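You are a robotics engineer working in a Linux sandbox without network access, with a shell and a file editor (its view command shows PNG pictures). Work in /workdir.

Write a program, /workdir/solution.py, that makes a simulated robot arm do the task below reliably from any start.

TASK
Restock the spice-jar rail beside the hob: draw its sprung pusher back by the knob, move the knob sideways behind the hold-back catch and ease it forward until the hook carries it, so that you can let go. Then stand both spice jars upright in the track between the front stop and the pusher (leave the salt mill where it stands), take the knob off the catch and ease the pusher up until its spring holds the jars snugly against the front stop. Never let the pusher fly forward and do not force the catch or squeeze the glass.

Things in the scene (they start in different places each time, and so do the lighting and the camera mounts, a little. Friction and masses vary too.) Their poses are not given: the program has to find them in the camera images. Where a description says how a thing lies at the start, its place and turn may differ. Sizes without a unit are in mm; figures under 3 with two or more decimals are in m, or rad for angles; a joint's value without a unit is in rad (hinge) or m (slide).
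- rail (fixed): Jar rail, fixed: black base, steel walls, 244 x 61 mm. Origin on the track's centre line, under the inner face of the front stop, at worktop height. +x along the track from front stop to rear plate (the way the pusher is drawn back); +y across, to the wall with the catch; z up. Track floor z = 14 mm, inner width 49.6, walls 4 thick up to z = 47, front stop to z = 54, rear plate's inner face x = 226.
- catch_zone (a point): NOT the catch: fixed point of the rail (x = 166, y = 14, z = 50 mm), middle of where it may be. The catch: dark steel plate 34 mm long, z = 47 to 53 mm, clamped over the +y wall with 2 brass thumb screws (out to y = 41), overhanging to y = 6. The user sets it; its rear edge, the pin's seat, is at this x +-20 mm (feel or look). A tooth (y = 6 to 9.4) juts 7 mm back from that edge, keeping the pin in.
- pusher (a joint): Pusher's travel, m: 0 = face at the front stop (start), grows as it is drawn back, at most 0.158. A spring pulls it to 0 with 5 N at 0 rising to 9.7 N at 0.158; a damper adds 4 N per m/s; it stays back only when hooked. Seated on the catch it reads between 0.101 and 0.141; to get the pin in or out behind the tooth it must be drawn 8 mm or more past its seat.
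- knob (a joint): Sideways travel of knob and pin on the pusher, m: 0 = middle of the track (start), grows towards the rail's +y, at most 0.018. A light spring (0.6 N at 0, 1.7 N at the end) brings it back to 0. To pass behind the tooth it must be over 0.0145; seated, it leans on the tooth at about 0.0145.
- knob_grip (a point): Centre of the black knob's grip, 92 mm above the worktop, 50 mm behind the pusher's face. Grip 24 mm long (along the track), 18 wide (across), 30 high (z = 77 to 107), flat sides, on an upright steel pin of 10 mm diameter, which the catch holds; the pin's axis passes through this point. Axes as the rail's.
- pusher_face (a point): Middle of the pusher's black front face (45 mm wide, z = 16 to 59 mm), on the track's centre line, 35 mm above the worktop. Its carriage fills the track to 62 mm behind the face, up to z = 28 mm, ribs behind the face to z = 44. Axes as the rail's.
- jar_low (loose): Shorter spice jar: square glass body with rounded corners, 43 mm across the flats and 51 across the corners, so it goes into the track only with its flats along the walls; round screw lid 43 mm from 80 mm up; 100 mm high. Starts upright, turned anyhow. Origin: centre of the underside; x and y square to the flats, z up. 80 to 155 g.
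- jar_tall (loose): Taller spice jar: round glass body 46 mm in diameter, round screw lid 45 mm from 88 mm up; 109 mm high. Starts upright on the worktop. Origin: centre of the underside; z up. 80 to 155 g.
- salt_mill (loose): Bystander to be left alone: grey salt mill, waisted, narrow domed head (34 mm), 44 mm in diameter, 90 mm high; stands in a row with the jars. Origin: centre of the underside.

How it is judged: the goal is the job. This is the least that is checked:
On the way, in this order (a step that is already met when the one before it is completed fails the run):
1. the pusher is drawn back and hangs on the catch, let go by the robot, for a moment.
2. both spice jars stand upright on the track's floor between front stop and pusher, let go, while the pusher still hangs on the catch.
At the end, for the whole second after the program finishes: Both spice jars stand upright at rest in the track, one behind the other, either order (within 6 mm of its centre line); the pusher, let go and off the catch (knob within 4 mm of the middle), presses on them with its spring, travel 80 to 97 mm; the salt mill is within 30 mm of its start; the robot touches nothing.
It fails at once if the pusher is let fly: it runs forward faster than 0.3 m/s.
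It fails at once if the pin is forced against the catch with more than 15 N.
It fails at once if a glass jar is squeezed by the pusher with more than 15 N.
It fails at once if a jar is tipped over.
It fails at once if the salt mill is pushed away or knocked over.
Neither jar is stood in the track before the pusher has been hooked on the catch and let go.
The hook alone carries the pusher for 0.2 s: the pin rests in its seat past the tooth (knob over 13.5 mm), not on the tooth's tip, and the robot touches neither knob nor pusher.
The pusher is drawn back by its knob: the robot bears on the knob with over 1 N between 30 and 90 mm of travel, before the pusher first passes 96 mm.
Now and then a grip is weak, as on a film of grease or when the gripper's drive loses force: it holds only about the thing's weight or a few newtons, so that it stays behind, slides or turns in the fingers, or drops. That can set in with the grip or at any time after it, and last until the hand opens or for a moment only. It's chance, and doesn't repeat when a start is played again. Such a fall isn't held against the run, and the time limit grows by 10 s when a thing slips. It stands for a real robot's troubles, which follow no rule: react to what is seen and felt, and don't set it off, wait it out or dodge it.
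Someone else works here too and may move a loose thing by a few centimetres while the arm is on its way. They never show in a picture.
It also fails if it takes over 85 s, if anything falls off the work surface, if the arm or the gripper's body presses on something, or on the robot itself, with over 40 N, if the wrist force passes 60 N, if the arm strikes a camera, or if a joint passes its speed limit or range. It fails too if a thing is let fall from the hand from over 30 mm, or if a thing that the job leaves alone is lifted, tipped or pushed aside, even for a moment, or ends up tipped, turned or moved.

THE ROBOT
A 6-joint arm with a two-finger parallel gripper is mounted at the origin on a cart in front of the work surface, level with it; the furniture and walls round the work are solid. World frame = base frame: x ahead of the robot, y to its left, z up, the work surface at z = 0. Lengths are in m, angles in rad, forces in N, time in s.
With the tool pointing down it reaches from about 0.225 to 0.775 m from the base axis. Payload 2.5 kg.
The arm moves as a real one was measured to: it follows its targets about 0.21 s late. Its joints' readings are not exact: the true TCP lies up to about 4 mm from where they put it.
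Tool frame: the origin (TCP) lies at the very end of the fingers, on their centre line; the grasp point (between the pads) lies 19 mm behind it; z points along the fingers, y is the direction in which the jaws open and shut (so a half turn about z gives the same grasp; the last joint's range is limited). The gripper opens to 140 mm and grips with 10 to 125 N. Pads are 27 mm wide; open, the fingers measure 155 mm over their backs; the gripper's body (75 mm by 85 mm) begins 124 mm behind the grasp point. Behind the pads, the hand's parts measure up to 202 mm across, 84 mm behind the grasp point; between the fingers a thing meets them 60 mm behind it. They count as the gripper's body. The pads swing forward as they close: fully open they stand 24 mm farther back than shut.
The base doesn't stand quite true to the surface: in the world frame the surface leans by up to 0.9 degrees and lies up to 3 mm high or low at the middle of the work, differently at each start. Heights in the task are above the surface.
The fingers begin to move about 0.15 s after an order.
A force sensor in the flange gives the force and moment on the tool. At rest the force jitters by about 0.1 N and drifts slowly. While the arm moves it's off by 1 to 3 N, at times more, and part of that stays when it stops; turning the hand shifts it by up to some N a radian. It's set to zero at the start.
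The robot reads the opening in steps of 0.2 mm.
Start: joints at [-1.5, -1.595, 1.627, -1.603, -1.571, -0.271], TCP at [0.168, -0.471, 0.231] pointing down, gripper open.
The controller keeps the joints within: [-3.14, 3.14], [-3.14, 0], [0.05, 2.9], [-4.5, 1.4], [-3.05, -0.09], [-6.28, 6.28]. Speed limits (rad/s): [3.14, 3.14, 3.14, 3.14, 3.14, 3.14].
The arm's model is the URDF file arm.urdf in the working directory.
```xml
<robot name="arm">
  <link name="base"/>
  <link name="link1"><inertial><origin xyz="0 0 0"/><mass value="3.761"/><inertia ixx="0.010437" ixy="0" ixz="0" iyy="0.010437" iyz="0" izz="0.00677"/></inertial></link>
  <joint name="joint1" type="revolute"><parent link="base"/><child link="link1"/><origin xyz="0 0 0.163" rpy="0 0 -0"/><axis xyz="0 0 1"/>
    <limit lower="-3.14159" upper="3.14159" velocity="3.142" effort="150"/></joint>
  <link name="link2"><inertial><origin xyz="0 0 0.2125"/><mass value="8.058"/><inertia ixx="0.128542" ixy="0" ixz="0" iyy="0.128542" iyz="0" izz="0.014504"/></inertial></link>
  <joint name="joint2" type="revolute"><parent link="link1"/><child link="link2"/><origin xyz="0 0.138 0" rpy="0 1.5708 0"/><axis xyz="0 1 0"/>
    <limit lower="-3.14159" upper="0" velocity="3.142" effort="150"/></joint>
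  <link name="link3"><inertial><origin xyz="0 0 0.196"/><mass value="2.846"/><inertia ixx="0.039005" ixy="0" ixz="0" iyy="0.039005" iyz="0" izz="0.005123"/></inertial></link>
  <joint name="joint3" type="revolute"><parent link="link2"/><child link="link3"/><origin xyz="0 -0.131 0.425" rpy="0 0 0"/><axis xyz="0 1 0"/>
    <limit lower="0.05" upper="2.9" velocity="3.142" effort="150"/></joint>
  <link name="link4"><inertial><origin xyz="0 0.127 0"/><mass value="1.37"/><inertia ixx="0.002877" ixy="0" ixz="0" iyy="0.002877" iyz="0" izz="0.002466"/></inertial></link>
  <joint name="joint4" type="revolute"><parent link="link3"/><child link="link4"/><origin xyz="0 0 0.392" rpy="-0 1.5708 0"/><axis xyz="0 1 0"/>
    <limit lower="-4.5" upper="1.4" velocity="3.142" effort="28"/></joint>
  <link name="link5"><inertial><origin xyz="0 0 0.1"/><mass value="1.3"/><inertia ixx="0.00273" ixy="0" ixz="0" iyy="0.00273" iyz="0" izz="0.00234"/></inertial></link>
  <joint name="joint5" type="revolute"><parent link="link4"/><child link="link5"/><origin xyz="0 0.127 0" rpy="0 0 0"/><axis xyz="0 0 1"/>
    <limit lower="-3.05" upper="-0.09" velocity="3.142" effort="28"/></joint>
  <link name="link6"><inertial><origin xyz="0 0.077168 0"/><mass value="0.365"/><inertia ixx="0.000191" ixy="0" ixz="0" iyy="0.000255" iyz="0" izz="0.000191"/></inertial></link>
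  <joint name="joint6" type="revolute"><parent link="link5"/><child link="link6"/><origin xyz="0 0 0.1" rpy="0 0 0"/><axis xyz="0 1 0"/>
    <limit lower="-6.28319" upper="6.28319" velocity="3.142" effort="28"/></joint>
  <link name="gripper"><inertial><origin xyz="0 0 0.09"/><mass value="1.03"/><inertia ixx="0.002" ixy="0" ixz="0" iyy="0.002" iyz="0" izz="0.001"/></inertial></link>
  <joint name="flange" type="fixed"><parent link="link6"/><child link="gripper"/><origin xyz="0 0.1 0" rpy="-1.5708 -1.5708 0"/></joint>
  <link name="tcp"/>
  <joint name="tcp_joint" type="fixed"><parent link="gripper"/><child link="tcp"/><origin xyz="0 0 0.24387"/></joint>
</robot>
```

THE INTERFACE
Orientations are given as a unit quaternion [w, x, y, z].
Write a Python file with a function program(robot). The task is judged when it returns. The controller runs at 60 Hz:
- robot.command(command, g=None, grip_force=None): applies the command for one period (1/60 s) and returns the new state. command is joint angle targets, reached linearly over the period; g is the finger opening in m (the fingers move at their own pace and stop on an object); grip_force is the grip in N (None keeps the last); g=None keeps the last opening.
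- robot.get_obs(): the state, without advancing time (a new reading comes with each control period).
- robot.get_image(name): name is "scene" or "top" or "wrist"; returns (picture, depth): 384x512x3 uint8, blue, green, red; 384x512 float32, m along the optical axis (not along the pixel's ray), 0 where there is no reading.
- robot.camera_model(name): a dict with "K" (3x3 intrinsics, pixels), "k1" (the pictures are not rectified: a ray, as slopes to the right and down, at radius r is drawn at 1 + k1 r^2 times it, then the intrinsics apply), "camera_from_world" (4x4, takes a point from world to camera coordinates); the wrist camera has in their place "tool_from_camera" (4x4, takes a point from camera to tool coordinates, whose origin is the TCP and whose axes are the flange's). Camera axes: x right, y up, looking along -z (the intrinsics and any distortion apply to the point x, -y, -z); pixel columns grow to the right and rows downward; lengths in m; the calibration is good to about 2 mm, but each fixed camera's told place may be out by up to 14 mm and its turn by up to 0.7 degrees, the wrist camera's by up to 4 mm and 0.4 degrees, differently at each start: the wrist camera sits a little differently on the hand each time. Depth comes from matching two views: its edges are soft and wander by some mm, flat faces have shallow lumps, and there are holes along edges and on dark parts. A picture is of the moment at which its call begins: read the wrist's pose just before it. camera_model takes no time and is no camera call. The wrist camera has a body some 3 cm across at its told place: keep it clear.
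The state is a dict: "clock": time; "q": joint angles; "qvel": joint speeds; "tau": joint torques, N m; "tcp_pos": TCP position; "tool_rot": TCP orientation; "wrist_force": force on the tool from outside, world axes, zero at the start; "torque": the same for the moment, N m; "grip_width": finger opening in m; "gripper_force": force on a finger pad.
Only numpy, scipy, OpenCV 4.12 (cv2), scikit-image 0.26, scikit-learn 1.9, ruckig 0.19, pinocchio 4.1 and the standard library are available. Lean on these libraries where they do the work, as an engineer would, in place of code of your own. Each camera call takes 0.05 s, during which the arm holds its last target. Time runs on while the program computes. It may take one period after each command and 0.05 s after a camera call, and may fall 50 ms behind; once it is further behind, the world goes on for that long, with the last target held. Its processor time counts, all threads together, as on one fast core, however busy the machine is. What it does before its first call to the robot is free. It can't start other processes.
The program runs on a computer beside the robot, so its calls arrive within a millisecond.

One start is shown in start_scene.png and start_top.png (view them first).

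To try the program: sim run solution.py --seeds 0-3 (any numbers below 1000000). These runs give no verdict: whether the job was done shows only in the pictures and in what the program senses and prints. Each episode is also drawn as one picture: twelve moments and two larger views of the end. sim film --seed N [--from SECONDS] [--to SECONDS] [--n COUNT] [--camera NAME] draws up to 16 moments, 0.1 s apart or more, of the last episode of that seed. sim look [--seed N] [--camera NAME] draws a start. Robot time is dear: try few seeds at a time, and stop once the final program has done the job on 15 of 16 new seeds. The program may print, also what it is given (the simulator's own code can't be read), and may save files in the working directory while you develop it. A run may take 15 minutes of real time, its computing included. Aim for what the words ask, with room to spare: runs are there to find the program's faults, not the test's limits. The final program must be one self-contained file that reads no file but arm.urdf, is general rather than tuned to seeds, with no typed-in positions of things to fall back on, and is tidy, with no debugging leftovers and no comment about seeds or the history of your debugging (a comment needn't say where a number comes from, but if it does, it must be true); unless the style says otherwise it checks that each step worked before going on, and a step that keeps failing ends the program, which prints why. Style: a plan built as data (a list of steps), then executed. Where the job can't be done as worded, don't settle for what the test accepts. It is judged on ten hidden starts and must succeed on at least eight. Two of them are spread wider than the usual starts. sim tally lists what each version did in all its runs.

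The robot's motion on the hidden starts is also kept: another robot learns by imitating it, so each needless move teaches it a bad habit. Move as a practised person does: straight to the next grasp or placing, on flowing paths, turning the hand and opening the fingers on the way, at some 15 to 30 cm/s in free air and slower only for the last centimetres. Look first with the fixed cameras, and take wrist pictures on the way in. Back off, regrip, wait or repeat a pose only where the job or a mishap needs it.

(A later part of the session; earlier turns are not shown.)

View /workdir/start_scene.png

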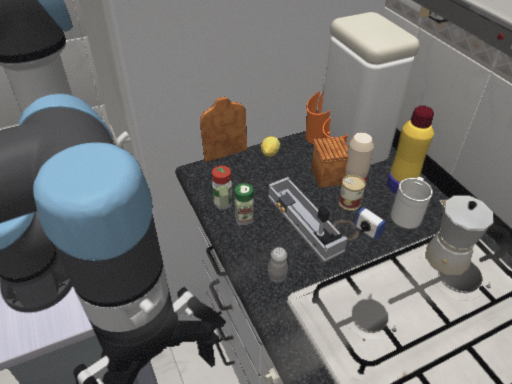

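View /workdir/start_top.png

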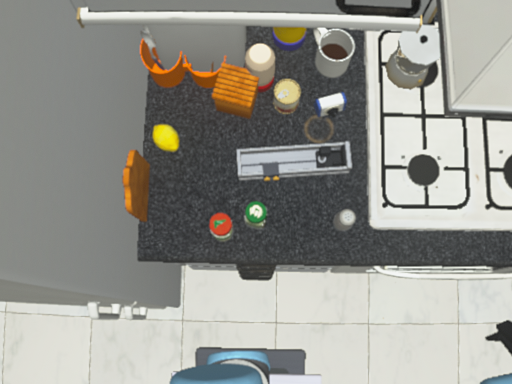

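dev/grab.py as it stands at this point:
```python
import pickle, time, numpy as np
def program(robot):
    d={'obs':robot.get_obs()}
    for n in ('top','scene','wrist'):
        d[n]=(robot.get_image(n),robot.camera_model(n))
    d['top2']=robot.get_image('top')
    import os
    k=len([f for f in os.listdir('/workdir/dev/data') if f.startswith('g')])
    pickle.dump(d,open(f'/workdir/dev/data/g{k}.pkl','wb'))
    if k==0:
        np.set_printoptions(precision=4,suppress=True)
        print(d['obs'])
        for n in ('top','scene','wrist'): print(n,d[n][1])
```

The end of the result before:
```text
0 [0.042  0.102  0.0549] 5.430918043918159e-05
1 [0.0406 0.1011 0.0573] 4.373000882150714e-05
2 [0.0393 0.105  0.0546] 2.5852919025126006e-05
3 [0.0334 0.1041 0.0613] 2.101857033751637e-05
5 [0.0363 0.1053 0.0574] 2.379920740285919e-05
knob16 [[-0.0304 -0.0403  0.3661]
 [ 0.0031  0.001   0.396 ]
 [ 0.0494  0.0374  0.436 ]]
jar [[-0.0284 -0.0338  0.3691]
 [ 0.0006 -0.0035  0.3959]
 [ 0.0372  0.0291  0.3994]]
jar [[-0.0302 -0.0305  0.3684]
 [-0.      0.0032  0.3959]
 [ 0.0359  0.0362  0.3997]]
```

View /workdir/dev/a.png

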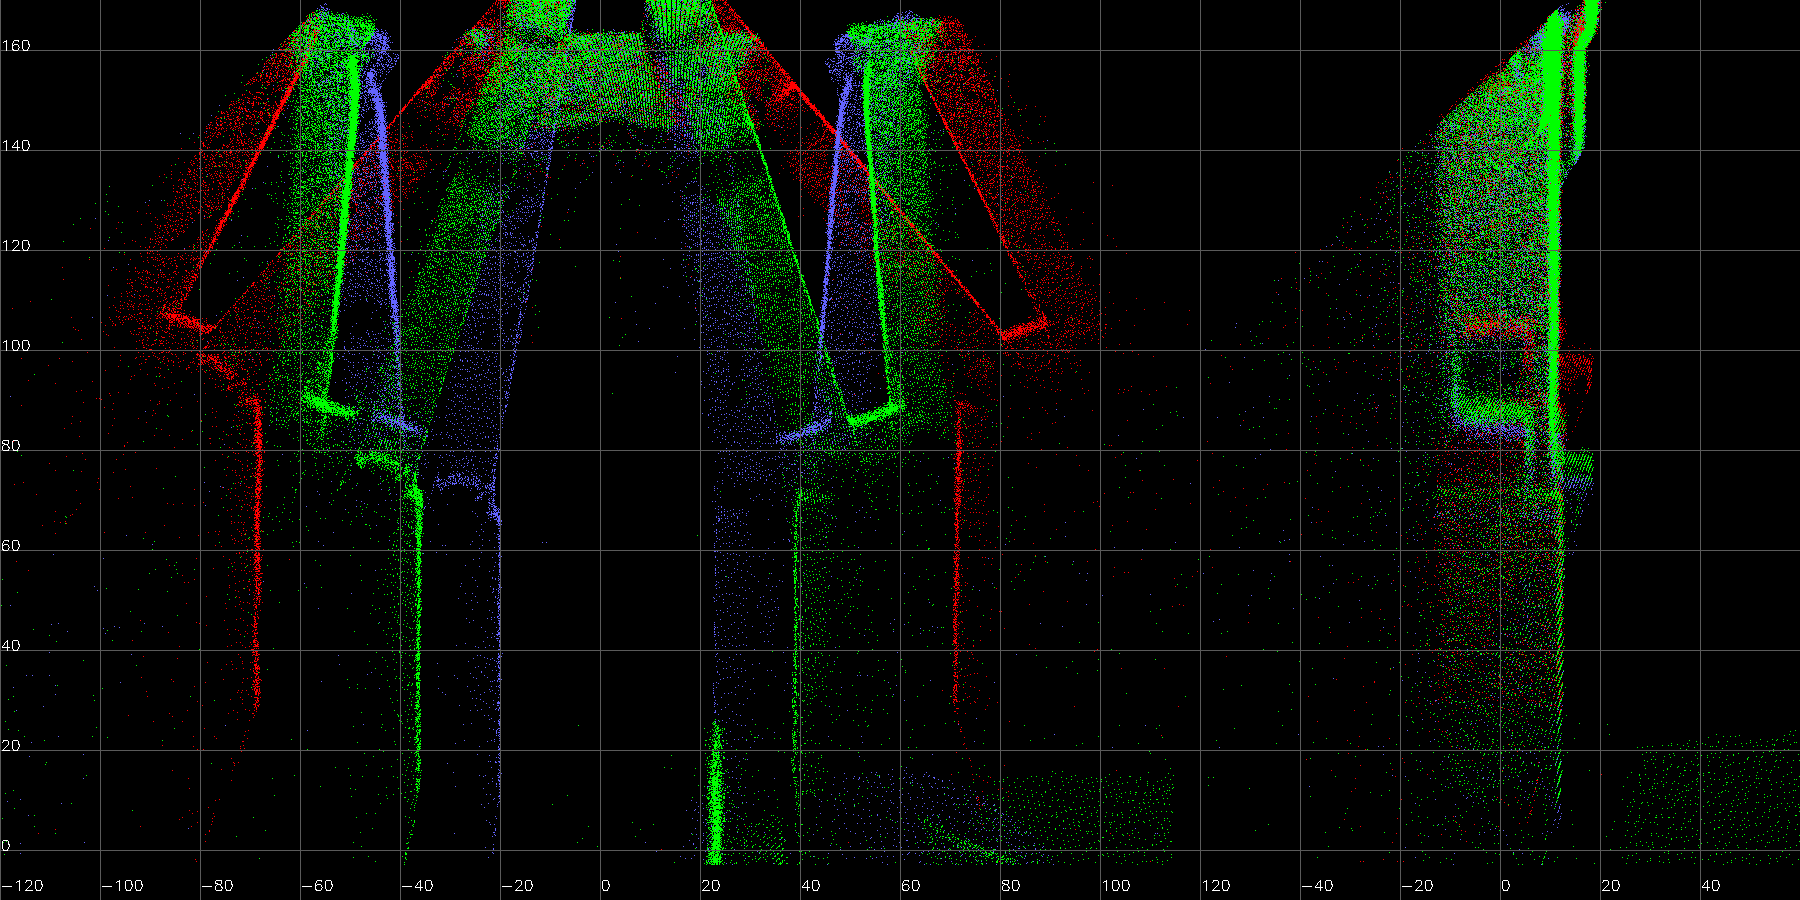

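```bash
cd /workdir; cat > solution.py <<'E'
"""Restock the spice-jar rail: hook the pusher back, load both jars, ease the pusher up.

The top camera gives the layout, build_plan() turns it into a list of steps and execute() runs them.
Wrist pictures taken on the way refine the layout and check each step. Lengths are in m, angles in rad.
"""
from dataclasses import dataclass
from typing import Callable

import cv2
import numpy as np
import pinocchio as pin
import ruckig
from scipy import ndimage
from scipy.spatial import cKDTree

cv2.setNumThreads(1)

# The rail, in its own frame.
RAIL_X = (-0.008, 0.232)        # outer faces of the front stop and the rear plate
RAIL_HALF = 0.029               # outer faces of the walls
FLOOR_Z, WALL_Z, STOP_Z, REAR_Z, CATCH_Z, PUSHER_Z = 0.014, 0.047, 0.054, 0.050, 0.053, 0.059
CATCH_LENGTH, SEAT_RANGE = 0.034, (0.146, 0.186)
PIN_BEHIND_FACE, PIN_RADIUS = 0.050, 0.005
KNOB_LENGTH, KNOB_TOP, KNOB_SEATED_Y = 0.024, 0.107, 0.0145

# Handling the knob. The jaws close along the track, so that a finger always stands in the spring's way.
KNOB_TCP_Z, KNOB_OPENING, KNOB_SLACK, KNOB_FORCE = 0.080, 0.050, 0.036, 25.0
PAST_SEAT = 0.011               # how far the pin is drawn past its seat to clear the tooth
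HOOK_Y = 0.017                  # sideways travel that takes it behind the tooth

# Handling the jars.
JAR_TCP_Z, JAR_OPENING, JAR_FORCE = 0.052, 0.070, 25.0
JAR_GAP = 0.004                 # room left at each side of a jar, along the track

# The hand and its motion.
PAD_HALF_WIDTH, PAD_THICKNESS, PAD_LENGTH = 0.0135, 0.0075, 0.065
PERIOD, PICTURE_TIME = 1 / 60, 0.05
FREE_SPEED, CARRY_SPEED, TURN_SPEED = 0.30, 0.25, 1.5
MARGIN = 0.012                  # kept round and over obstacles


class StepFailed(Exception):
    """A step's check did not pass."""


def apply(transform, points):
    return np.asarray(points) @ transform[:3, :3].T + transform[:3, 3]


def wrap(angle, period=2 * np.pi):
    return (angle + period / 2) % period - period / 2


def turned(xy, angle):
    c, s = np.cos(angle), np.sin(angle)
    return np.asarray(xy) @ np.array([[c, s], [-s, c]])


def robust_fit(A, b, scale, prior_sigma):
    """Solves A x = b with Cauchy weights and a prior that draws x to zero."""
    x, prior = np.zeros(A.shape[1]), np.diag(scale / np.asarray(prior_sigma)) ** 2
    for width in scale * np.array([8, 4, 2, 1, 1]):
        weighted = A.T / (1 + ((A @ x - b) / width) ** 2)
        x = np.linalg.solve(weighted @ A + prior, weighted @ b)
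    return x


# ---------------------------------------------------------------- motion

class Stroke:
    """One jerk-limited displacement of the pose, straight or bowed sideways. Overlapping strokes add up."""

    def __init__(self, delta, speed, bow=(0.0, 0.0)):
        self.delta, self.bow, self.start = delta, np.r_[bow, np.zeros(4)], 0.0
        length = np.hypot(np.linalg.norm(delta[:3]), 2.5 * np.linalg.norm(bow))
        rate = 1 / max(length / speed, abs(delta[3]) / TURN_SPEED, 0.02)
        request = ruckig.InputParameter(1)
        request.current_position, request.target_position = [0.0], [1.0]
        request.max_velocity, request.max_acceleration, request.max_jerk = [rate], [4 * rate], [35 * rate]
        self.profile = ruckig.Trajectory(1)
        ruckig.Ruckig(1).calculate(request, self.profile)
        self.duration = self.profile.duration

    def share(self, elapsed):
        return self.profile.at_time(min(max(elapsed, 0.0), self.duration))[0][0]

    def time_at(self, share):
        times = np.linspace(0, self.duration, 40)
        return np.interp(share, [self.share(t) for t in times], times)

    def offset(self, time):
        s = self.share(time - self.start)
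        return s * self.delta + 4 * s * (1 - s) * self.bow


class Arm:
    """Cartesian control. A pose is (x, y, z, yaw, slope x, slope y): the tool points down at a sloping surface."""

    def __init__(self, robot, model):
        self.robot, self.model, self.data = robot, model, model.createData()
        self.tcp = model.getFrameId("tcp")
        self.state = robot.get_obs()
        self.q, self.time = np.array(self.state["q"]), 0.0
        tool = self.tool()
        self.base, self.strokes = np.r_[tool[:3, 3], np.arctan2(tool[1, 0], tool[0, 0]), 0, 0], []
        self.opening = self.opening_goal = self.state["grip_width"]
        self.opening_rate, self.grip_force = np.inf, KNOB_FORCE
        self.forces = [np.array(self.state["wrist_force"])]

    def tool(self, q=None):
        pin.framesForwardKinematics(self.model, self.data, np.array(self.state["q"]) if q is None else q)
        return self.data.oMf[self.tcp].homogeneous

    @property
    def position(self):
        return np.array(self.state["tcp_pos"])

    @property
    def width(self):
        return self.state["grip_width"]

    @property
    def goal(self):
        return self.base + sum(s.delta for s in self.strokes)

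    def target(self, lead=0.0):
        return self.base + sum(s.offset(self.time + lead) for s in self.strokes)

    def time_left(self):
        return max([s.start + s.duration - self.time for s in self.strokes], default=0.0)

    def force(self, periods=4):
        return np.mean(self.forces[-periods:], axis=0)

    def add(self, stroke, delay=0.0):
        stroke.start = self.time + delay
        self.strokes.append(stroke)

    def move(self, pose, speed, delay=0.0):
        self.add(Stroke(pose - self.goal, speed), delay)

    def then(self, pose, speed, overlap=0.1):
        """Moves on to the pose as the strokes under way die down."""
        self.move(pose, speed, max(self.time_left() - overlap, 0.0))

    def halt(self):
        self.base, self.strokes = np.r_[self.position, self.target()[3:]], []

    def fingers(self, opening, force=None, rate=np.inf):
        if np.isfinite(rate):
            self.opening = self.width
        self.opening_goal, self.opening_rate, self.grip_force = opening, rate, force or self.grip_force

    def tick(self, lead=0.0):
        self.time += PERIOD
        pose = self.target(lead)
        rotation = (pin.exp3(np.array([pose[5], -pose[4], 0.0]))
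                    @ pin.exp3(np.array([0.0, 0.0, pose[3]])) @ np.diag([1.0, -1.0, -1.0]))
        for _ in range(2):
            tool = self.tool(self.q)
            error = np.r_[pose[:3] - tool[:3, 3], pin.log3(rotation @ tool[:3, :3].T)]
            jacobian = pin.computeFrameJacobian(self.model, self.data, self.q, self.tcp, pin.LOCAL_WORLD_ALIGNED)
            self.q = self.q + np.linalg.solve(jacobian, error)
        step = self.opening_rate * PERIOD
        self.opening += np.clip(self.opening_goal - self.opening, -step, step)
        self.state = self.robot.command(self.q, self.opening, self.grip_force)
        self.forces.append(np.array(self.state["wrist_force"]))
        running = [s for s in self.strokes if s.start + s.duration > self.time]
        self.base, self.strokes = self.goal - sum(s.delta for s in running), running

    def run(self, seconds, until=lambda: False):
        """Follows the strokes for the given time. True if the condition cut that short."""
        end = self.time + seconds
        while self.time < end:
            if until():
                return True
            self.tick()
        return False

    def arrived(self, tolerance):
        return self.time_left() < 0.1 and np.linalg.norm(self.position - self.goal[:3]) < tolerance

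    def finish(self, tolerance=0.001, stop=lambda: False):
        """Runs to the goal. Halts and returns False if the stop condition comes first."""
        self.run(self.time_left() + 0.6, lambda: stop() or self.arrived(tolerance))
        if stop():
            self.halt()
            return False
        return True

    def picture(self, camera):
        """The target stands still during a picture, so it is first put where it is due half-way through."""
        self.tick(lead=PICTURE_TIME / 2)
        self.state = self.robot.get_obs()
        self.time += PICTURE_TIME
        return self.robot.get_image(camera)

    def close_on(self, force):
        """Closes the fingers until they stop, and returns their opening."""
        self.fingers(0.0, force)
        self.run(0.2)
        widths = []

        def stopped():
            widths.append(self.width)
            return len(widths) > 5 and np.ptp(widths[-5:]) < 0.0003

        self.run(1.5, stopped)
        return self.width


# ---------------------------------------------------------------- cameras

class Lens:
    def __init__(self, model):
        self.K, self.k1 = np.array(model["K"]), model["k1"]
        rows, columns = np.mgrid[0:384, 0:512]
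        x, y = (columns - self.K[0, 2]) / self.K[0, 0], (rows - self.K[1, 2]) / self.K[1, 1]
        radii = np.linspace(0, 1.5, 300)
        stretch = 1 + self.k1 * radii ** 2
        last = np.argmax(radii * stretch) + 1
        stretch = np.interp(np.hypot(x, y), (radii * stretch)[:last], stretch[:last])
        self.rays = np.dstack([x / stretch, -y / stretch, -np.ones_like(x)]).astype(np.float32)

    def cloud(self, depth, pose):
        return cv2.transform(self.rays * depth[..., None], pose[:3])

    def project(self, points):
        """Rows and columns of points given in camera coordinates."""
        x, y = points[..., 0] / -points[..., 2], points[..., 1] / points[..., 2]
        stretch = 1 + self.k1 * (x * x + y * y)
        return np.array([self.K[1, 1] * y * stretch + self.K[1, 2], self.K[0, 0] * x * stretch + self.K[0, 2]])


def fit_worktop(points):
    """Plane (slope x, slope y, offset) through the worktop's points, or None if too few are in view."""
    points = points[(np.abs(points[:, 2]) < 0.04) & (np.hypot(points[:, 0], points[:, 1]) < 0.8)].astype(float)
    if len(points) < 400:
        return None
    counts, edges = np.histogram(points[:, 2], 30)
    plane, A = np.array([0, 0, edges[counts.argmax()]]), np.c_[points[:, :2], np.ones(len(points))]
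    for tolerance in (0.010, 0.006, 0.004, 0.003, 0.003):
        inside = np.abs(points[:, 2] - A @ plane) < tolerance
        plane = np.linalg.lstsq(A[inside], points[inside, 2], rcond=None)[0]
    return plane


class View:
    """One picture, with its points in world x and y and their heights over the worktop."""

    def __init__(self, lens, pose, picture, depth, plane=None):
        self.lens, self.pose, self.picture, self.depth = lens, pose, picture, depth
        self.grey = cv2.cvtColor(picture, cv2.COLOR_BGR2GRAY).astype(np.float32)
        self.points = lens.cloud(depth, pose)
        self.valid = depth > 0
        self.plane = plane if plane is not None else fit_worktop(self.points[::5, ::5][self.valid[::5, ::5]])
        if self.plane is None:
            raise StepFailed("the worktop is not in view")
        self.height = self.points @ np.float32([-self.plane[0], -self.plane[1], 1]) - np.float32(self.plane[2])
        self.height[~self.valid] = -1

    def band(self, low, high):
        """Points between two heights, as x, y and height."""
        inside = (self.height > low) & (self.height < high)
        return np.c_[self.points[inside][:, :2], self.height[inside]]

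    def patches(self, low, high):
        """Connected patches between two heights, each as its points and the area that they cover."""
        mask = ((self.height > low) & (self.height < high)).astype(np.uint8)
        count, labels, boxes, _ = cv2.connectedComponentsWithStats(mask, connectivity=4)
        for label in range(1, count):
            x, y, w, h, pixels = boxes[label]
            if 30 < pixels < 6000:
                box = np.s_[y:y + h, x:x + w]
                inside = labels[box] == label
                yield np.c_[self.points[box][inside][:, :2], self.height[box][inside]]

    def sample(self, image, points, order=1):
        pixels = self.lens.project(apply(np.linalg.inv(self.pose), points))
        return ndimage.map_coordinates(image, pixels, order=order, cval=0.0)

    def edges(self, frame, points, normals, reach, line=False):
        """Offsets along the normals to a bright-to-dark edge (or a dark line), and which ones were seen."""
        steps = np.arange(-reach - 0.002, reach + 0.002, 0.0002)
        probes = apply(frame, points[:, None] + steps[None, :, None] * normals[:, None])
        grey = self.sample(self.grey, probes)
        if line:
            strength = 50 * ndimage.gaussian_filter1d(grey, 4, axis=1, order=2, mode="nearest")
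        else:
            strength = -10 * ndimage.gaussian_filter1d(grey, 2, axis=1, order=1, mode="nearest")
        best = strength[:, 10:-10].argmax(axis=1) + 10
        rows = np.arange(len(points))
        depth = self.sample(self.depth, probes, order=0)
        nearer = -apply(np.linalg.inv(self.pose), probes)[..., 2] - depth
        hidden = ((depth > 0) & (nearer > (0.008 if line else 0.02))).any(axis=1) | ((depth == 0).mean(axis=1) > 0.4)
        clear = strength[rows, best] > 0.12 * grey.max(axis=1) + 3
        return steps[best], clear & ~hidden & (best > 10) & (best < len(steps) - 11)


class WristCamera:
    """Corrects its told mounting: the place from the finger pads, the tilt from the worktop seen at several yaws."""

    def __init__(self, arm):
        model = arm.robot.camera_model("wrist")
        self.arm, self.lens, self.mount = arm, Lens(model), np.array(model["tool_from_camera"])
        self.slopes, self.slope_rows, self.tilt = [], [], np.zeros(2)
        _, depth = arm.picture("wrist")
        x, y, z = self.lens.cloud(depth, self.mount)[depth > 0].T
        pads = (z < -0.04) & (z > -0.08) & (np.abs(np.abs(y) - arm.width / 2) < 0.012) & (np.abs(x) < 0.022)
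        faces = [pads & (np.abs(x) < 0.007) & (side * y > 0) for side in (1, -1)]
        if min(face.sum() for face in faces) < 30:
            raise StepFailed("the wrist camera does not see the finger pads")
        middle = np.mean([np.median(y[face]) for face in faces])
        front = np.median(x[pads & (np.abs(y - middle) > arm.width / 2 + 0.002) & (x > 0.005)])
        self.mount[:2, 3] -= front - PAD_HALF_WIDTH, middle
        self.pads = np.array([0, 0, -0.06])

    def corrected_mount(self):
        turn = np.eye(4)
        turn[:3, :3] = pin.exp3(np.r_[self.tilt, 0.0])
        turn[:3, 3] = self.pads - turn[:3, :3] @ self.pads
        return turn @ self.mount

    def view(self):
        picture, depth = self.arm.picture("wrist")
        tool = self.arm.tool()
        view = View(self.lens, tool @ self.corrected_mount(), picture, depth)
        slope_per_tilt = np.array([-tool[1, :2], tool[0, :2]])
        self.slopes.extend(view.plane[:2] - slope_per_tilt @ self.tilt)
        self.slope_rows.extend(np.c_[np.eye(2), -slope_per_tilt])
        self.tilt = robust_fit(np.array(self.slope_rows), np.array(self.slopes), 0.0015, [0.02, 0.02, 0.005, 0.005])[2:]
        return view


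# ---------------------------------------------------------------- the scene

@dataclass
class Thing:
    name: str
    height: float
    width: float                # across the flats
    radius: float               # of the circle round it
    lid: float                  # diameter of its top
    square: bool = False
    xy: np.ndarray = None
    yaw: float = None           # of a square jar's flats
    base: float = 0.0           # height of its underside
    seen_at: float = -np.inf
    slot: float = None          # its place along the track


def circle_round(points):
    """Centre and diameter of the circle round the points, and the share of it that their outline fills."""
    hull = cv2.convexHull(np.float32(points[:, :2] * 1000))
    centre, radius = cv2.minEnclosingCircle(hull)
    return np.array(centre) / 1000, radius / 500, cv2.contourArea(hull) / (np.pi * radius ** 2)


def rail_profile(x, y):
    """Rough height map of the rail with its pusher at the front stop."""
    height = np.where((x > RAIL_X[0]) & (x < RAIL_X[1]) & (np.abs(y) < RAIL_HALF + 0.002), 0.04, 0.0)
    track = (x > 0) & (x < RAIL_X[1] - 0.008) & (np.abs(y) < 0.021)
    return np.where(track, np.where(x < 0.062, 0.03, FLOOR_Z), height)


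class Scene:
    """What is known of the worktop, the rail and the loose things."""

    def __init__(self, arm):
        self.arm = arm
        self.jars = [Thing("short jar", 0.100, 0.043, 0.0255, 0.043, square=True),
                     Thing("tall jar", 0.109, 0.046, 0.023, 0.045)]
        self.mill = Thing("salt mill", 0.090, 0.044, 0.022, 0.034)
        self.plane, self.rail_pose, self.rail_refined = np.zeros(3), None, False
        self.knob = np.array([PIN_BEHIND_FACE, 0.0])
        self.seats, self.clutter, self.held = [], None, None
        self.wrist = WristCamera(arm)
        self.survey()

    # Frames

    def surface(self, xy):
        return self.plane @ np.r_[xy, 1.0]

    def to_world(self, xy):
        return turned(xy, self.rail_pose[2]) + self.rail_pose[:2]

    def to_rail(self, xy):
        return turned(np.asarray(xy) - self.rail_pose[:2], -self.rail_pose[2])

    def rail_frame(self):
        frame = np.eye(4)
        frame[:3, :3] = (pin.exp3(np.array([self.plane[1], -self.plane[0], 0.0]))
                         @ pin.exp3(np.array([0.0, 0.0, self.rail_pose[2]])))
        frame[:3, 3] = np.r_[self.rail_pose[:2], self.surface(self.rail_pose[:2])]
        return frame

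    def pose(self, xy, height, yaw):
        """Pose of the hand, square to the worktop, over a point on it."""
        return np.r_[xy - height * self.plane[:2], self.surface(xy) + height, yaw, self.plane[:2]]

    def footing(self, points):
        """The points of the worktop under points given as x, y and height."""
        return points[..., :2] + points[..., 2:] * self.plane[:2]

    @property
    def seated_x(self):
        return np.median(self.seats) + PIN_RADIUS

    # The top camera

    def survey(self):
        model = self.arm.robot.camera_model("top")
        view = View(Lens(model), np.linalg.inv(model["camera_from_world"]), *self.arm.picture("top"))
        tops = []
        for points in view.patches(0.072, 0.3):
            height = np.percentile(points[:, 2], 75)
            top = points[points[:, 2] > height - 0.008]
            area = len(top) * ((view.pose[2, 3] - height) / view.lens.K[0, 0]) ** 2
            if 0.08 < height < 0.12 and circle_round(top)[1] < 0.062:
                tops.append((top[:, :2].mean(axis=0), height, 2 * np.sqrt(area / np.pi)))
        self.find_rail(view, [xy for xy, _, diameter in tops if diameter < 0.03])
        tops = [top for top in tops if 0.05 < np.linalg.norm(top[0] - self.to_world(self.knob)) < 0.45]
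        for thing in [*self.jars[::-1], self.mill]:
            misfits = [np.hypot(height - thing.height, 0.5 * (diameter - thing.lid)) for _, height, diameter in tops]
            if min(misfits, default=1) > 0.011:
                raise StepFailed(f"the top camera does not show the {thing.name}")
            thing.xy = tops.pop(int(np.argmin(misfits)))[0].astype(float)
        self.map_clutter(view)

    def find_rail(self, view, knobs):
        """Turns the rail's height map about each knob-like top until it matches the picture."""
        x, y = np.mgrid[-0.02:0.245:0.006, -0.044:0.045:0.004].reshape(2, -1)
        expected = rail_profile(x, y)
        yaws = np.radians(np.arange(0, 360, 2))
        layouts = np.array([turned(np.c_[x, y] - self.knob, yaw) for yaw in yaws])
        heights, best = np.clip(view.height, 0, 0.05), 0.45
        for knob in knobs:
            xy = layouts + knob
            seen = view.sample(heights, np.dstack([xy, xy @ view.plane[:2] + view.plane[2] + expected]), order=0)
            match = (seen - seen.mean(axis=1, keepdims=True)) @ expected
            match /= (seen.std(axis=1) + 0.002) * expected.std() * len(x)
            if match.max() > best:
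                best, yaw = match.max(), yaws[match.argmax()]
                self.rail_pose = np.r_[knob - turned(self.knob, yaw), wrap(yaw)]
        if self.rail_pose is None:
            raise StepFailed("the top camera does not show the rail")

    def map_clutter(self, view):
        """Keeps what stands on the worktop, bar the things that move, as points on a 5 mm grid."""
        depth = np.where(view.valid, view.depth, cv2.dilate(view.depth, None))
        steady = cv2.morphologyEx(depth, cv2.MORPH_GRADIENT, None) < 0.04
        inside = steady & (view.height > 0.015) & (view.height < 0.4)
        points = np.c_[view.points[inside][:, :2], view.height[inside]]
        keep_off = [(np.zeros(2), 0.3), (self.arm.position[:2], 0.17), (self.to_world(self.knob), 0.025)]
        for centre, radius in keep_off + [(thing.xy, 0.04) for thing in [*self.jars, self.mill]]:
            points = points[np.linalg.norm(points[:, :2] - centre, axis=1) > radius]
        points = points[np.argsort(-points[:, 2])]
        self.clutter = points[np.unique(np.round(points[:, :2] / 0.005) @ [1000, 1], return_index=True)[1]]

    def obstacles(self, but=None):
        """Everything in the hand's way, as x, y and height."""
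        angles = np.linspace(0, 2 * np.pi, 24, endpoint=False)
        ring = np.c_[np.cos(angles), np.sin(angles)]
        discs = [(self.to_world(self.knob), 0.014, KNOB_TOP)]
        discs += [(t.xy, t.radius, t.base + t.height) for t in [*self.jars, self.mill] if t is not but]
        rail = self.to_world(np.mgrid[RAIL_X[0]:RAIL_X[1]:25j, -RAIL_HALF:RAIL_HALF:5j].reshape(2, -1).T)
        return np.vstack([self.clutter, np.c_[rail, np.full(len(rail), PUSHER_Z)]]
                         + [np.c_[xy + radius * ring, np.full(len(ring), top)] for xy, radius, top in discs])

    # The wrist camera

    def look(self):
        view = self.wrist.view()
        self.plane = view.plane
        if not self.rail_refined:
            self.match_rail(view)
        if self.rail_refined:
            self.fit_rail(view)
        for jar in self.jars:
            if jar is not self.held:
                self.track_jar(view, jar)
        self.track_mill(view)
        return view

    def match_rail(self, view):
        """Takes out the top camera's error, using the knob's top and the walls."""
        expected = self.to_world(self.knob)
        knobs = [self.footing(points).mean(axis=0) for points in view.patches(KNOB_TOP - 0.005, KNOB_TOP + 0.005)
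                 if 0.02 < circle_round(points)[1] < 0.034]
        knobs = [xy for xy in knobs if np.linalg.norm(xy - expected) < 0.05]
        if len(knobs) != 1:
            return
        x, y = (self.to_rail(self.footing(view.band(WALL_Z - 0.005, WALL_Z + 0.002)) - knobs[0] + expected)).T
        walls = (x > 0.015) & (x < 0.22) & (np.abs(np.abs(y) - 0.0268) < 0.014)
        if (walls & (x > 0.15) & (y < 0)).sum() < 30:
            return
        x, y = x[walls], y[walls]
        shift, turn = robust_fit(np.c_[np.ones_like(x), x - self.knob[0]], y - 0.0268 * np.sign(y), 0.002, [1, 1])
        knob = knobs[0] + turned([0, shift], self.rail_pose[2])
        self.rail_pose[2] += turn
        self.rail_pose[:2] = knob - turned(self.knob, self.rail_pose[2])
        self.clutter[:, :2] += knob - expected
        for thing in [*self.jars, self.mill]:
            if thing.seen_at < 0:
                thing.xy = thing.xy + knob - expected
        self.rail_refined = True

    def fit_rail(self, view):
        """Fits the rail's outer edges and the dark line along its floor to the colour picture."""
        eye = self.to_rail(view.pose[:2, 3])
        along, across = np.arange(0.006, 0.222, 0.005), np.arange(-0.024, 0.025, 0.004)
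        edges = [(RAIL_X[0], y, STOP_Z, -1, 0, 0) for y in across] + [(RAIL_X[1], y, REAR_Z, 1, 0, 0) for y in across]
        for side in (1, -1):
            # From nearly straight above, a wall's edge merges with the base below it.
            if not -0.012 < side * eye[1] - RAIL_HALF < 0.03:
                edges += [(x, side * RAIL_HALF, WALL_Z, 0, side, 0) for x in along]
        edges, line = np.array(edges), np.array([(x, 0, FLOOR_Z, 0, 1, 0) for x in along])
        features = np.vstack([edges, line])
        A = np.c_[features[:, 3:5], features[:, 4] * features[:, 0] - features[:, 3] * features[:, 1]]
        for reach in (0.003, 0.0015):
            frame = self.rail_frame()
            offsets, seen = np.hstack([view.edges(frame, edges[:, :3], edges[:, 3:], reach),
                                       view.edges(frame, line[:, :3], line[:, 3:], reach, line=True)])
            seen = seen > 0
            if seen.sum() < 10:
                return
            step = robust_fit(A[seen], offsets[seen], 0.0004, [0.0005, 0.0005, 0.003])
            self.rail_pose = np.r_[self.to_world(step[:2]), self.rail_pose[2] + step[2]]

    def find_seat(self, view):
        """Finds the catch plate by its height, then its rear edge in the colour picture."""
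        x, y = self.to_rail(self.footing(view.band(CATCH_Z - 0.003, CATCH_Z + 0.004))).T
        x = x[(y > 0.011) & (y < 0.022) & (x > SEAT_RANGE[0] - 0.045) & (x < SEAT_RANGE[1] + 0.012)]
        if len(x) < 60:
            return
        front, rear = np.percentile(x, [3, 97])
        if abs(rear - front - 0.94 * CATCH_LENGTH) > 0.004:
            return
        seat = (front + rear + CATCH_LENGTH) / 2
        points = np.array([(seat, y, CATCH_Z) for y in np.arange(0.011, 0.028, 0.0015)])
        offsets, seen = view.edges(self.rail_frame(), points, np.tile([-1.0, 0, 0], (len(points), 1)), 0.003)
        self.seats.append(seat - (np.median(offsets[seen]) if seen.sum() > 2 else 0.0))

    def find_knob(self, view):
        """The knob's place in the rail's frame, or None."""
        xy = self.to_rail(self.footing(view.band(KNOB_TOP - 0.004, KNOB_TOP + 0.003)))
        hand = self.to_rail(self.arm.position[:2])
        reach = min(self.arm.width / 2 - 0.001, 0.03)
        xy = xy[(np.abs(xy[:, 0] - hand[0]) < reach) & (np.abs(xy[:, 1] - 0.009) < 0.025)]
        return np.percentile(xy, [5, 95], axis=0).mean(axis=0) if len(xy) > 80 else None

    def track_jar(self, view, jar):
        top, found = jar.base + jar.height, []
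        for points in view.patches(top - 0.004, top + 0.004):
            centre, diameter, filled = circle_round(self.footing(points))
            if (abs(diameter - jar.lid - 0.001) < 0.004 and filled > 0.7 and abs(np.median(points[:, 2]) - top) < 0.0025
                    and np.linalg.norm(centre - jar.xy) < 0.12):
                found.append((np.linalg.norm(centre - jar.xy), centre))
        if found:
            moved, jar.xy = min(found, key=lambda f: f[0])
            jar.seen_at = self.arm.time
            if jar.square and jar.base == 0:
                self.track_flats(view, jar, moved > 0.008)

    def track_flats(self, view, jar, afresh):
        """Turns the outline of the square body until it fits the points on the jar's sides."""
        xy = self.footing(view.band(0.012, 0.072)) - jar.xy
        xy = xy[np.abs(np.linalg.norm(xy, axis=1) - 0.023) < 0.008][::2]
        yaws, corner = np.radians(np.arange(0, 90, 2)), 0.0118
        if afresh or jar.yaw is None:
            self.flat_misfit = np.zeros(len(yaws))
        if len(xy) < 40:
            return
        beyond = np.abs([turned(xy, -yaw) for yaw in yaws]) - (jar.width / 2 - corner)
        distance = np.linalg.norm(np.maximum(beyond, 0), axis=2) + np.minimum(beyond.max(axis=2), 0)
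        misfit = np.minimum(np.abs(distance - np.median(distance, axis=1, keepdims=True)), 0.003).mean(axis=1)
        self.flat_misfit = 0.6 * self.flat_misfit + misfit * (np.ptp(misfit) / misfit.min()) ** 2
        jar.yaw = yaws[self.flat_misfit.argmin()]

    def track_mill(self, view):
        for points in view.patches(self.mill.height - 0.012, self.mill.height + 0.02):
            centre, diameter, filled = circle_round(self.footing(points))
            if (abs(diameter - self.mill.lid) < 0.006 and filled > 0.7 and np.linalg.norm(centre - self.mill.xy) < 0.08
                    and abs(np.percentile(points[:, 2], 95) - self.mill.height) < 0.004):
                self.mill.xy, self.mill.seen_at = centre, self.arm.time

    def lid_in_hand(self, view):
        """Centre of the held jar's lid in the tool's frame and the jar's lean between the pads, or None."""
        x, y, z = apply(np.linalg.inv(self.arm.tool()), view.points[130:330, 170:300][view.valid[130:330, 170:300]]).T
        between = (np.abs(y) < 0.012) & (np.abs(x) < 0.05) & (z > -0.075) & (z < 0.01)
        if between.sum() < 150:
            return None
        top = between & (z < np.percentile(z[between], 20) + 0.006)
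        lean, level = robust_fit(np.c_[x[top], np.ones(top.sum())], z[top] - np.median(z[top]), 0.0007, [1, 1])
        level += np.median(z[top])
        lid = (np.abs(y) < 0.005) & (np.abs(x) < 0.05) & (np.abs(z - level - lean * x) < 0.002)
        if lid.sum() < 60:
            return None
        middle = np.percentile(x[lid], [2, 98]).mean()
        return np.array([middle, 0.0, level + lean * middle]), np.arctan(lean)


# ---------------------------------------------------------------- skills

class Job:
    """The steps' actions. Each one raises StepFailed if its check does not pass."""

    def __init__(self, arm, scene):
        self.arm, self.scene = arm, scene
        self.lane = 0.0             # the hand's y in the rail's frame when the knob is in the middle
        self.hang = np.zeros(2)     # the held jar's underside along the tool's x and z

    # Getting about

    def height(self):
        return self.arm.position[2] - self.scene.surface(self.arm.position[:2])

    def pushed(self, limit, axis=None):
        """A condition: the wrist force has changed by more than the limit from now on."""
        start = self.arm.force(6)
        if axis is None:
            return lambda: np.linalg.norm(self.arm.force(3) - start) > limit
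        return lambda: (self.arm.force(3) - start) @ axis > limit

    def travel(self, goal, speed, radius, hang=0.0, but=None):
        """Starts the lowest short way to the goal: up, across (bowed round tall things) and down, blended."""
        arm, scene = self.arm, self.scene
        start, obstacles = arm.goal, scene.obstacles(but)
        tree, shares = cKDTree(obstacles[:, :2]), np.linspace(0, 1, 21)
        line = goal[:2] - start[:2]
        options = []
        for bend in (0, 0.1, -0.1, 0.2, -0.2, 0.35, -0.35):
            bow = bend * turned(line, np.pi / 2)
            path = start[:2] + np.outer(shares, line) + np.outer(4 * shares * (1 - shares), bow)
            # Right at its ends the way is known to be free, so the margin grows from there.
            room = radius + np.minimum(MARGIN, 0.4 * np.linalg.norm(line) * np.minimum(shares, 1 - shares))
            floor = np.array([obstacles[near, 2].max(initial=0.0) + scene.surface(xy)
                              for xy, near in zip(path, tree.query_ball_point(path, room))]) + MARGIN + hang
            options.append((max(floor.max(), goal[2]) + 0.25 * np.linalg.norm(bow), bow, floor))
        _, bow, floor = min(options, key=lambda option: option[0])
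        top = max(floor.max() + 0.003, goal[2])
        up, delay = np.eye(6)[2], 0.0
        rise = max(top - start[2], 0.0)
        across = Stroke(goal - start + up * (top - goal[2] - rise), speed, bow)
        slack = min(0.002 / max(np.linalg.norm(line), 0.04 * abs(goal[3] - start[3]), 1e-6), 0.5)
        passing = across.time_at(np.clip(shares, slack, 1 - slack))
        if rise > 0:
            lift = Stroke(up * rise, speed)
            arm.add(lift)
            delay = max((lift.time_at((floor - start[2]) / rise) - passing).max(), 0.0)
        arm.add(across, delay)
        if top > goal[2]:
            fall = Stroke(up * (goal[2] - top), 0.15)
            arm.add(fall, delay + max((passing - fall.time_at((top - floor) / (top - goal[2]))).max(), 0.0))

    def home_in(self, aim, notice=lambda view: None):
        """Follows the strokes under way, correcting their end with wrist pictures, until nearly there."""
        arm = self.arm

        def nearly_there():
            away = arm.goal - arm.target()
            return np.linalg.norm(away[:2]) < 0.006 and abs(away[3]) < 0.08

        for _ in range(20):
            arm.run(0.35, nearly_there)
            notice(self.scene.look())
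            self.correct(aim())
            if nearly_there():
                return
        raise StepFailed("the target does not stand still")

    def correct(self, pose):
        distance = np.linalg.norm((pose - self.arm.goal)[:3])
        self.arm.move(pose, np.clip(5 * distance, 0.02, 0.2))

    # The knob

    def knob_pose(self, x, y, height=KNOB_TCP_Z):
        yaw = wrap(self.scene.rail_pose[2] - np.pi / 2, np.pi)
        return self.scene.pose(self.scene.to_world([x, y]), height, yaw)

    def along_track(self):
        return self.scene.rail_frame()[:3, 0]

    def grip_knob(self):
        arm, scene = self.arm, self.scene
        hooked = scene.knob[0] > SEAT_RANGE[0]
        # A little to the rear, so that closing draws the pusher back and cannot press it onto a stop.
        x, y = scene.knob + [0.002, 0.002 if hooked else -0.003]

        def notice(view):
            if scene.rail_refined and not hooked:
                scene.find_seat(view)

        hover = KNOB_TOP + 0.025
        self.travel(self.knob_pose(x, y, hover), FREE_SPEED, JAR_OPENING / 2 + PAD_THICKNESS)
        arm.run(arm.time_left(), lambda: self.height() > hover - 0.01)
        arm.fingers(KNOB_OPENING)
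        arm.run(arm.time_left() - 1.3)
        self.home_in(lambda: self.knob_pose(x, y, hover), notice)
        if not (scene.rail_refined and scene.seats):
            raise StepFailed("the wrist camera does not show the rail and its catch")
        arm.move(self.knob_pose(x, y), 0.12)
        blocked = self.pushed(10, np.array([0, 0, 1]))
        arm.run(0.3, blocked)
        notice(scene.look())
        self.correct(self.knob_pose(x, y))
        if not arm.finish(0.004, blocked):
            raise StepFailed("the fingers were blocked on the way down")
        width = arm.close_on(KNOB_FORCE)
        if abs(width - KNOB_LENGTH) > 0.003:
            raise StepFailed(f"the fingers closed to {width * 1000:.0f} mm, not on the knob")
        self.lane = y - scene.knob[1]

    def draw_back(self):
        arm, scene = self.arm, self.scene
        end = scene.seated_x + PAST_SEAT
        lane = self.lane - 0.0003
        arm.move(self.knob_pose(end, lane), 0.11)
        jammed = self.pushed(16)
        for _ in range(2):
            arm.run(0.45, jammed)
            scene.look()
            self.correct(self.knob_pose(end, lane))
        if not arm.finish(0.002, jammed):
            raise StepFailed("the pusher jams")
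        if abs(arm.width - KNOB_LENGTH) > 0.004:
            raise StepFailed("the knob is no longer in the fingers")

    def ease_forward(self, x, y, speed):
        """Lets the knob ride forward on the front finger, the other one clear, until it should rest at x."""
        arm = self.arm
        arm.fingers(KNOB_SLACK, rate=0.03)
        arm.move(self.knob_pose(x + (KNOB_SLACK - KNOB_LENGTH) / 2 - 0.0035, y), speed)
        return arm.finish(0.0007, self.pushed(13, self.along_track()))

    def hook(self):
        arm, scene = self.arm, self.scene
        y = self.lane + HOOK_Y
        arm.move(self.knob_pose(scene.seated_x + PAST_SEAT, y), 0.045)
        if not arm.finish(0.001, self.pushed(9)):
            raise StepFailed("the pin does not pass behind the tooth")
        before = arm.force(6)
        self.ease_forward(scene.seated_x, y, 0.02)
        relief = (arm.force(6) - before) @ self.along_track()
        knob = scene.find_knob(scene.look())
        print("hook", relief, knob, scene.seated_x, scene.seats)
        if relief < 4 or knob is None or abs(knob[0] - scene.seated_x) > 0.003 or knob[1] < 0.011:
            raise StepFailed("the hook does not carry the pusher")
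        scene.knob = np.array([scene.seated_x, KNOB_SEATED_Y])

    def unhook(self):
        arm, scene = self.arm, self.scene
        end = scene.seated_x + PAST_SEAT
        jammed = self.pushed(13)
        arm.move(self.knob_pose(end, self.lane + KNOB_SEATED_Y + 0.001), 0.04)
        arm.then(self.knob_pose(end, self.lane - 0.0005), 0.045, overlap=0.0)
        if not arm.finish(0.001, jammed):
            raise StepFailed("the pin does not come out from behind the tooth")

    def ease_up(self):
        arm, scene = self.arm, self.scene
        snug = PIN_BEHIND_FACE + sum(jar.width for jar in scene.jars)
        before = arm.force(6)
        self.ease_forward(snug, self.lane - 0.0005, 0.035)
        relief = (arm.force(6) - before) @ self.along_track()
        knob = scene.find_knob(scene.look())
        print("ease", relief, knob, snug)
        if relief < 4 or knob is None or abs(knob[0] - snug) > 0.004 or abs(knob[1]) > 0.004:
            raise StepFailed("the pusher does not rest on the jars")
        scene.knob = knob

    def withdraw(self):
        arm, scene = self.arm, self.scene
        arm.move(self.knob_pose(*scene.to_rail(arm.goal[:2]), KNOB_TOP + 0.04), 0.15)
        arm.finish(0.003)

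    # The jars

    def track_yaw(self):
        """Yaw of the hand with its jaws across the track and its camera over the front stop."""
        return wrap(self.scene.rail_pose[2] - np.pi)

    def clearance(self, near, yaw):
        """Room round the open hand at a jar, given the obstacles relative to the jar."""
        x, y = turned(near[:, :2], -yaw).T
        above, reach = near[:, 2] - JAR_TCP_Z, JAR_OPENING / 2
        room = 1.0
        # Pads, finger links, body and camera: height over the TCP, middle along x, half sizes along x and y.
        for level, middle, half_x, half_y in ((0, 0, PAD_HALF_WIDTH, reach + PAD_THICKNESS),
                                              (PAD_LENGTH, 0, 0.02, reach + 0.033),
                                              (0.14, 0, 0.04, 0.07), (0.2, 0.077, 0.025, 0.035)):
            gap = np.hypot(np.maximum(np.abs(x - middle) - half_x, 0), np.maximum(np.abs(y) - half_y, 0))
            room = min(room, gap[above > level - 0.005].min(initial=1.0))
        return room

    def grasp_yaw(self, jar):
        """The yaw with room for the fingers that takes the least turning, on to the track included."""
        near = self.scene.obstacles(but=jar) - np.r_[jar.xy, 0]
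        near = near[np.linalg.norm(near[:, :2], axis=1) < 0.15]
        now, final = self.arm.goal[3], self.track_yaw()
        if jar.square and jar.yaw is not None:
            yaws = final + wrap(jar.yaw - final, np.pi / 2) + np.pi / 2 * np.arange(-1, 2)
        else:
            yaws = np.r_[now, final + np.radians(np.arange(-90, 91, 15))]
        costs = [0.8 * abs(yaw - now) + abs(yaw - final) + 300 * max(0.014 - self.clearance(near, yaw), 0)
                 for yaw in yaws]
        return yaws[np.argmin(costs)]

    def pick(self, jar):
        arm, scene = self.arm, self.scene
        hover = max(j.height for j in scene.jars) + 0.022

        def aim(height=hover):
            return scene.pose(jar.xy, height, self.grasp_yaw(jar))

        self.travel(aim(), FREE_SPEED, JAR_OPENING / 2 + PAD_THICKNESS)
        arm.run(arm.time_left(), lambda: self.height() > hover - 0.015)
        arm.fingers(JAR_OPENING)
        self.home_in(aim)
        if arm.time - jar.seen_at > 0.5:
            raise StepFailed(f"the {jar.name} is not in view")
        blocked = self.pushed(8, np.array([0, 0, 1]))
        yaw, aimed_at = arm.goal[3], jar.xy
        arm.move(scene.pose(jar.xy, JAR_TCP_Z, yaw), 0.15)
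        arm.run(0.15)
        scene.look()
        if np.linalg.norm(jar.xy - aimed_at) > 0.008:
            arm.halt()
            raise StepFailed(f"the {jar.name} has been moved")
        self.correct(scene.pose(jar.xy, JAR_TCP_Z, yaw))
        if not arm.finish(0.004, blocked):
            raise StepFailed("the fingers were blocked on the way down")
        width = arm.close_on(JAR_FORCE)
        print("pick", jar.name, width, jar.xy, jar.yaw, yaw)
        if abs(width - jar.width) > 0.002:
            raise StepFailed(f"the fingers closed to {width * 1000:.0f} mm on the {jar.name}")
        scene.held = jar

    def check_hold(self, jar):
        found = self.scene.lid_in_hand(self.scene.look())
        print("hold", round(self.arm.state["clock"], 2), found, self.arm.width, self.arm.state["gripper_force"])
        if found is None:
            raise StepFailed(f"the {jar.name} has left the fingers")
        lid, lean = found
        self.hang = np.array([lid[0], lid[2] + jar.height])
        if self.hang[1] > JAR_TCP_Z + 0.006:
            raise StepFailed(f"the {jar.name} slips")

    def slot_pose(self, jar, underside, aside=0.0):
        xy = self.scene.to_world([jar.slot + aside + self.hang[0], 0.0])
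        return self.scene.pose(xy, underside + self.hang[1], self.track_yaw())

    def carry(self, jar):
        arm, scene = self.arm, self.scene
        start = self.height()
        arm.move(arm.goal + np.eye(6)[2] * (PUSHER_Z + MARGIN), 0.18)
        arm.run(1.0, lambda: self.height() > start + 0.01)
        self.check_hold(jar)
        aside = 0.008 if any(j.base > 0 for j in scene.jars) else 0.0
        hover = PUSHER_Z + MARGIN
        self.travel(self.slot_pose(jar, hover, aside), CARRY_SPEED, jar.radius, self.hang[1], but=jar)
        while arm.time_left() > 0.5:
            arm.run(0.3)
            self.check_hold(jar)
        self.correct(self.slot_pose(jar, hover, aside))
        arm.then(self.slot_pose(jar, PUSHER_Z + 0.003), 0.05, overlap=0.15)
        arm.run(arm.time_left())
        self.check_hold(jar)

    def insert(self, jar):
        arm, scene = self.arm, self.scene
        blocked = self.pushed(5, np.array([0, 0, 1]))
        self.correct(self.slot_pose(jar, PUSHER_Z + 0.003))
        arm.move(self.slot_pose(jar, WALL_Z - 0.006), 0.04)
        arm.then(self.slot_pose(jar, FLOOR_Z + 0.003), 0.07, overlap=0.3)
        arm.then(self.slot_pose(jar, FLOOR_Z - 0.002), 0.012, overlap=0.25)
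        arm.finish(0.0005, blocked)
        underside = self.height() - self.hang[1]
        print("insert", underside)
        if underside > FLOOR_Z + 0.004:
            raise StepFailed(f"the {jar.name} is blocked {1000 * (underside - FLOOR_Z):.0f} mm over the track's floor")
        arm.fingers(JAR_OPENING)
        arm.run(0.6, lambda: arm.width > jar.width + 0.006)
        scene.held, jar.base, jar.xy = None, FLOOR_Z, scene.to_world([jar.slot, 0.0])


# ---------------------------------------------------------------- the plan

@dataclass
class Step:
    name: str
    action: Callable
    arguments: tuple = ()
    tries: int = 1


def build_plan(job):
    scene = job.scene
    jars = sorted(scene.jars, key=lambda jar: np.linalg.norm(jar.xy - scene.to_world([0.05, 0.0])))
    plan = [Step("grip the knob", job.grip_knob),
            Step("draw the pusher back", job.draw_back),
            Step("hook it on the catch", job.hook)]
    filled = 0.0
    for jar in jars:
        jar.slot = filled + JAR_GAP + jar.width / 2
        filled += JAR_GAP + jar.width
        plan += [Step(f"pick the {jar.name}", job.pick, (jar,), 3),
                 Step(f"carry the {jar.name}", job.carry, (jar,)),
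                 Step(f"stand the {jar.name} in the track", job.insert, (jar,))]
    return plan + [Step("grip the knob again", job.grip_knob),
                   Step("take it off the catch", job.unhook),
                   Step("ease the pusher up to the jars", job.ease_up),
                   Step("withdraw", job.withdraw)]


def execute(plan, job):
    for step in plan:
        for attempt in range(step.tries):
            try:
                print(round(job.arm.state["clock"], 2), step.name)
                step.action(*step.arguments)
                break
            except StepFailed as failure:
                print(f"{step.name}: {failure}")
        else:
            return


MODEL = pin.buildModelFromUrdf("arm.urdf")


def program(robot):
    arm = Arm(robot, MODEL)
    job = Job(arm, Scene(arm))
    execute(build_plan(job), job)
E
cat > dev/wrap_tail.py <<'E'


_real_program = program
def program(robot):
    import pickle, traceback, zlib
    class Proxy:
        def __init__(s): s.log=[]; s.pics=[]; s.mods={n:robot.camera_model(n) for n in ('top','scene','wrist')}
        def command(s,q,g=None,f=None):
            o=robot.command(q,g,f); s.log.append((np.array(q),g,f,o)); return o
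        def get_obs(s): s.o=robot.get_obs(); return s.o
        def camera_model(s,n): return robot.camera_model(n)
        def get_image(s,n):
            im,d=robot.get_image(n); s.pics.append((n,'',s.o,im,d)); return im,d
    p=Proxy(); np.set_printoptions(precision=4,suppress=True)
    states=[]
    orig=Scene.look
    def look(self,*a,**k):
        v=orig(self,*a,**k)
        states.append(dict(i=len(p.pics)-1,t=self.arm.state['clock'],rail=self.rail_pose.copy(),plane=self.plane.copy(),tilt=self.wrist.tilt.copy(),tcp=self.arm.position,
            things=[(t.xy.copy(),t.yaw,self.arm.time-t.seen_at<1e-6) for t in [*self.jars,self.mill]],mount=self.wrist.mount.copy(),seats=list(self.seats)))
        return v
    Scene.look=look
    try: _real_program(p)
    except Exception: print(traceback.format_exc())
    key='%05d'%(zlib.crc32(p.mods['top']['K'].tobytes()+p.mods['top']['camera_from_world'].tobytes())%100000)
    print('log',key)
    pickle.dump(dict(log=p.log,pics=p.pics,mods=p.mods,states=states),open(f'/workdir/dev/data/r{key}.pkl','wb'))
E
cat > dev/run.sh <<'E'
cd /workdir; cat ${2:-solution.py} dev/wrap_tail.py > dev/wrapped.py; sim run dev/wrapped.py --seeds $1
E
cat > dev/offline.py <<'E'
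# replays saved pictures through the perception code
import sys,os,pickle,time,numpy as np
os.chdir('/workdir');sys.path.insert(0,'/workdir')
import solution as S
np.set_printoptions(precision=4,suppress=True,linewidth=200)
class Fake:
    def __init__(s,mods,pics):s.mods=mods;s.pics=pics;s.o=pics[0][2];s.robot=s
    def camera_model(s,n):return s.mods[n]
    def get_obs(s):return s.o
def make(mods,pics):
    f=Fake(mods,pics);arm=S.Arm(f,S.MODEL);left=list(pics)
    def picture(n):
        while left[0][0]!=n:left.pop(0)
        p=left.pop(0);arm.state=p[2];arm.time+=.3;return p[3],p[4]
    arm.picture=picture
    return arm,left
if __name__=='__main__':
    for k in range(6):
        d=pickle.load(open(f'dev/data/g{k}.pkl','rb'))
        arm,_=make({n:d[n][1] for n in('top','wrist')},[(n,'',d['obs'],*d[n][0]) for n in('wrist','top')])
        t=time.time();sc=S.Scene(arm);print(k,round(time.time()-t,3),sc.rail_pose,[t.xy for t in sc.jars+[sc.mill]],len(sc.clutter),(sc.wrist.mount-d['wrist'][1]['tool_from_camera'])[:2,3])
    for f in('e1757','e1080'):
        d=pickle.load(open(f'dev/data/{f}.pkl','rb'));arm,left=make(d['mods'],d['pics']);sc=S.Scene(arm)
        while any(p[0]=='wrist' for p in left):
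            t=time.time();v=sc.look();t=time.time()-t
            n=len(sc.seats)
            if sc.rail_refined:sc.find_seat(v)
            print(round(t,3),arm.position,sc.rail_pose,sc.wrist.tilt,sc.plane[:2],np.array(sc.seats[n:]),[(j.xy if j.seen_at==arm.time else None) for j in sc.jars+[sc.mill]],sc.jars[0].yaw and round(np.degrees(sc.jars[0].yaw)))
E
python3 dev/offline.py
```

```text
Traceback (most recent call last):
  File "/workdir/dev/offline.py", line 21, in <module>
    t=time.time();sc=S.Scene(arm);print(k,round(time.time()-t,3),sc.rail_pose,[t.xy for t in sc.jars+[sc.mill]],len(sc.clutter),(sc.wrist.mount-d['wrist'][1]['tool_from_camera'])[:2,3])
                     ~~~~~~~^^^^^
  File "/workdir/solution.py", line 378, in __init__
    self.survey()
    ~~~~~~~~~~~^^
  File "/workdir/solution.py", line 422, in survey
    self.find_rail(view, [xy for xy, _, diameter in tops if diameter < 0.03])
    ~~~~~~~~~~~~~~^^^^^^^^^^^^^^^^^^^^^^^^^^^^^^^^^^^^^^^^^^^^^^^^^^^^^^^^^^^
  File "/workdir/solution.py", line 447, in find_rail
    raise StepFailed("the top camera does not show the rail")
solution.StepFailed: the top camera does not show the rail
```

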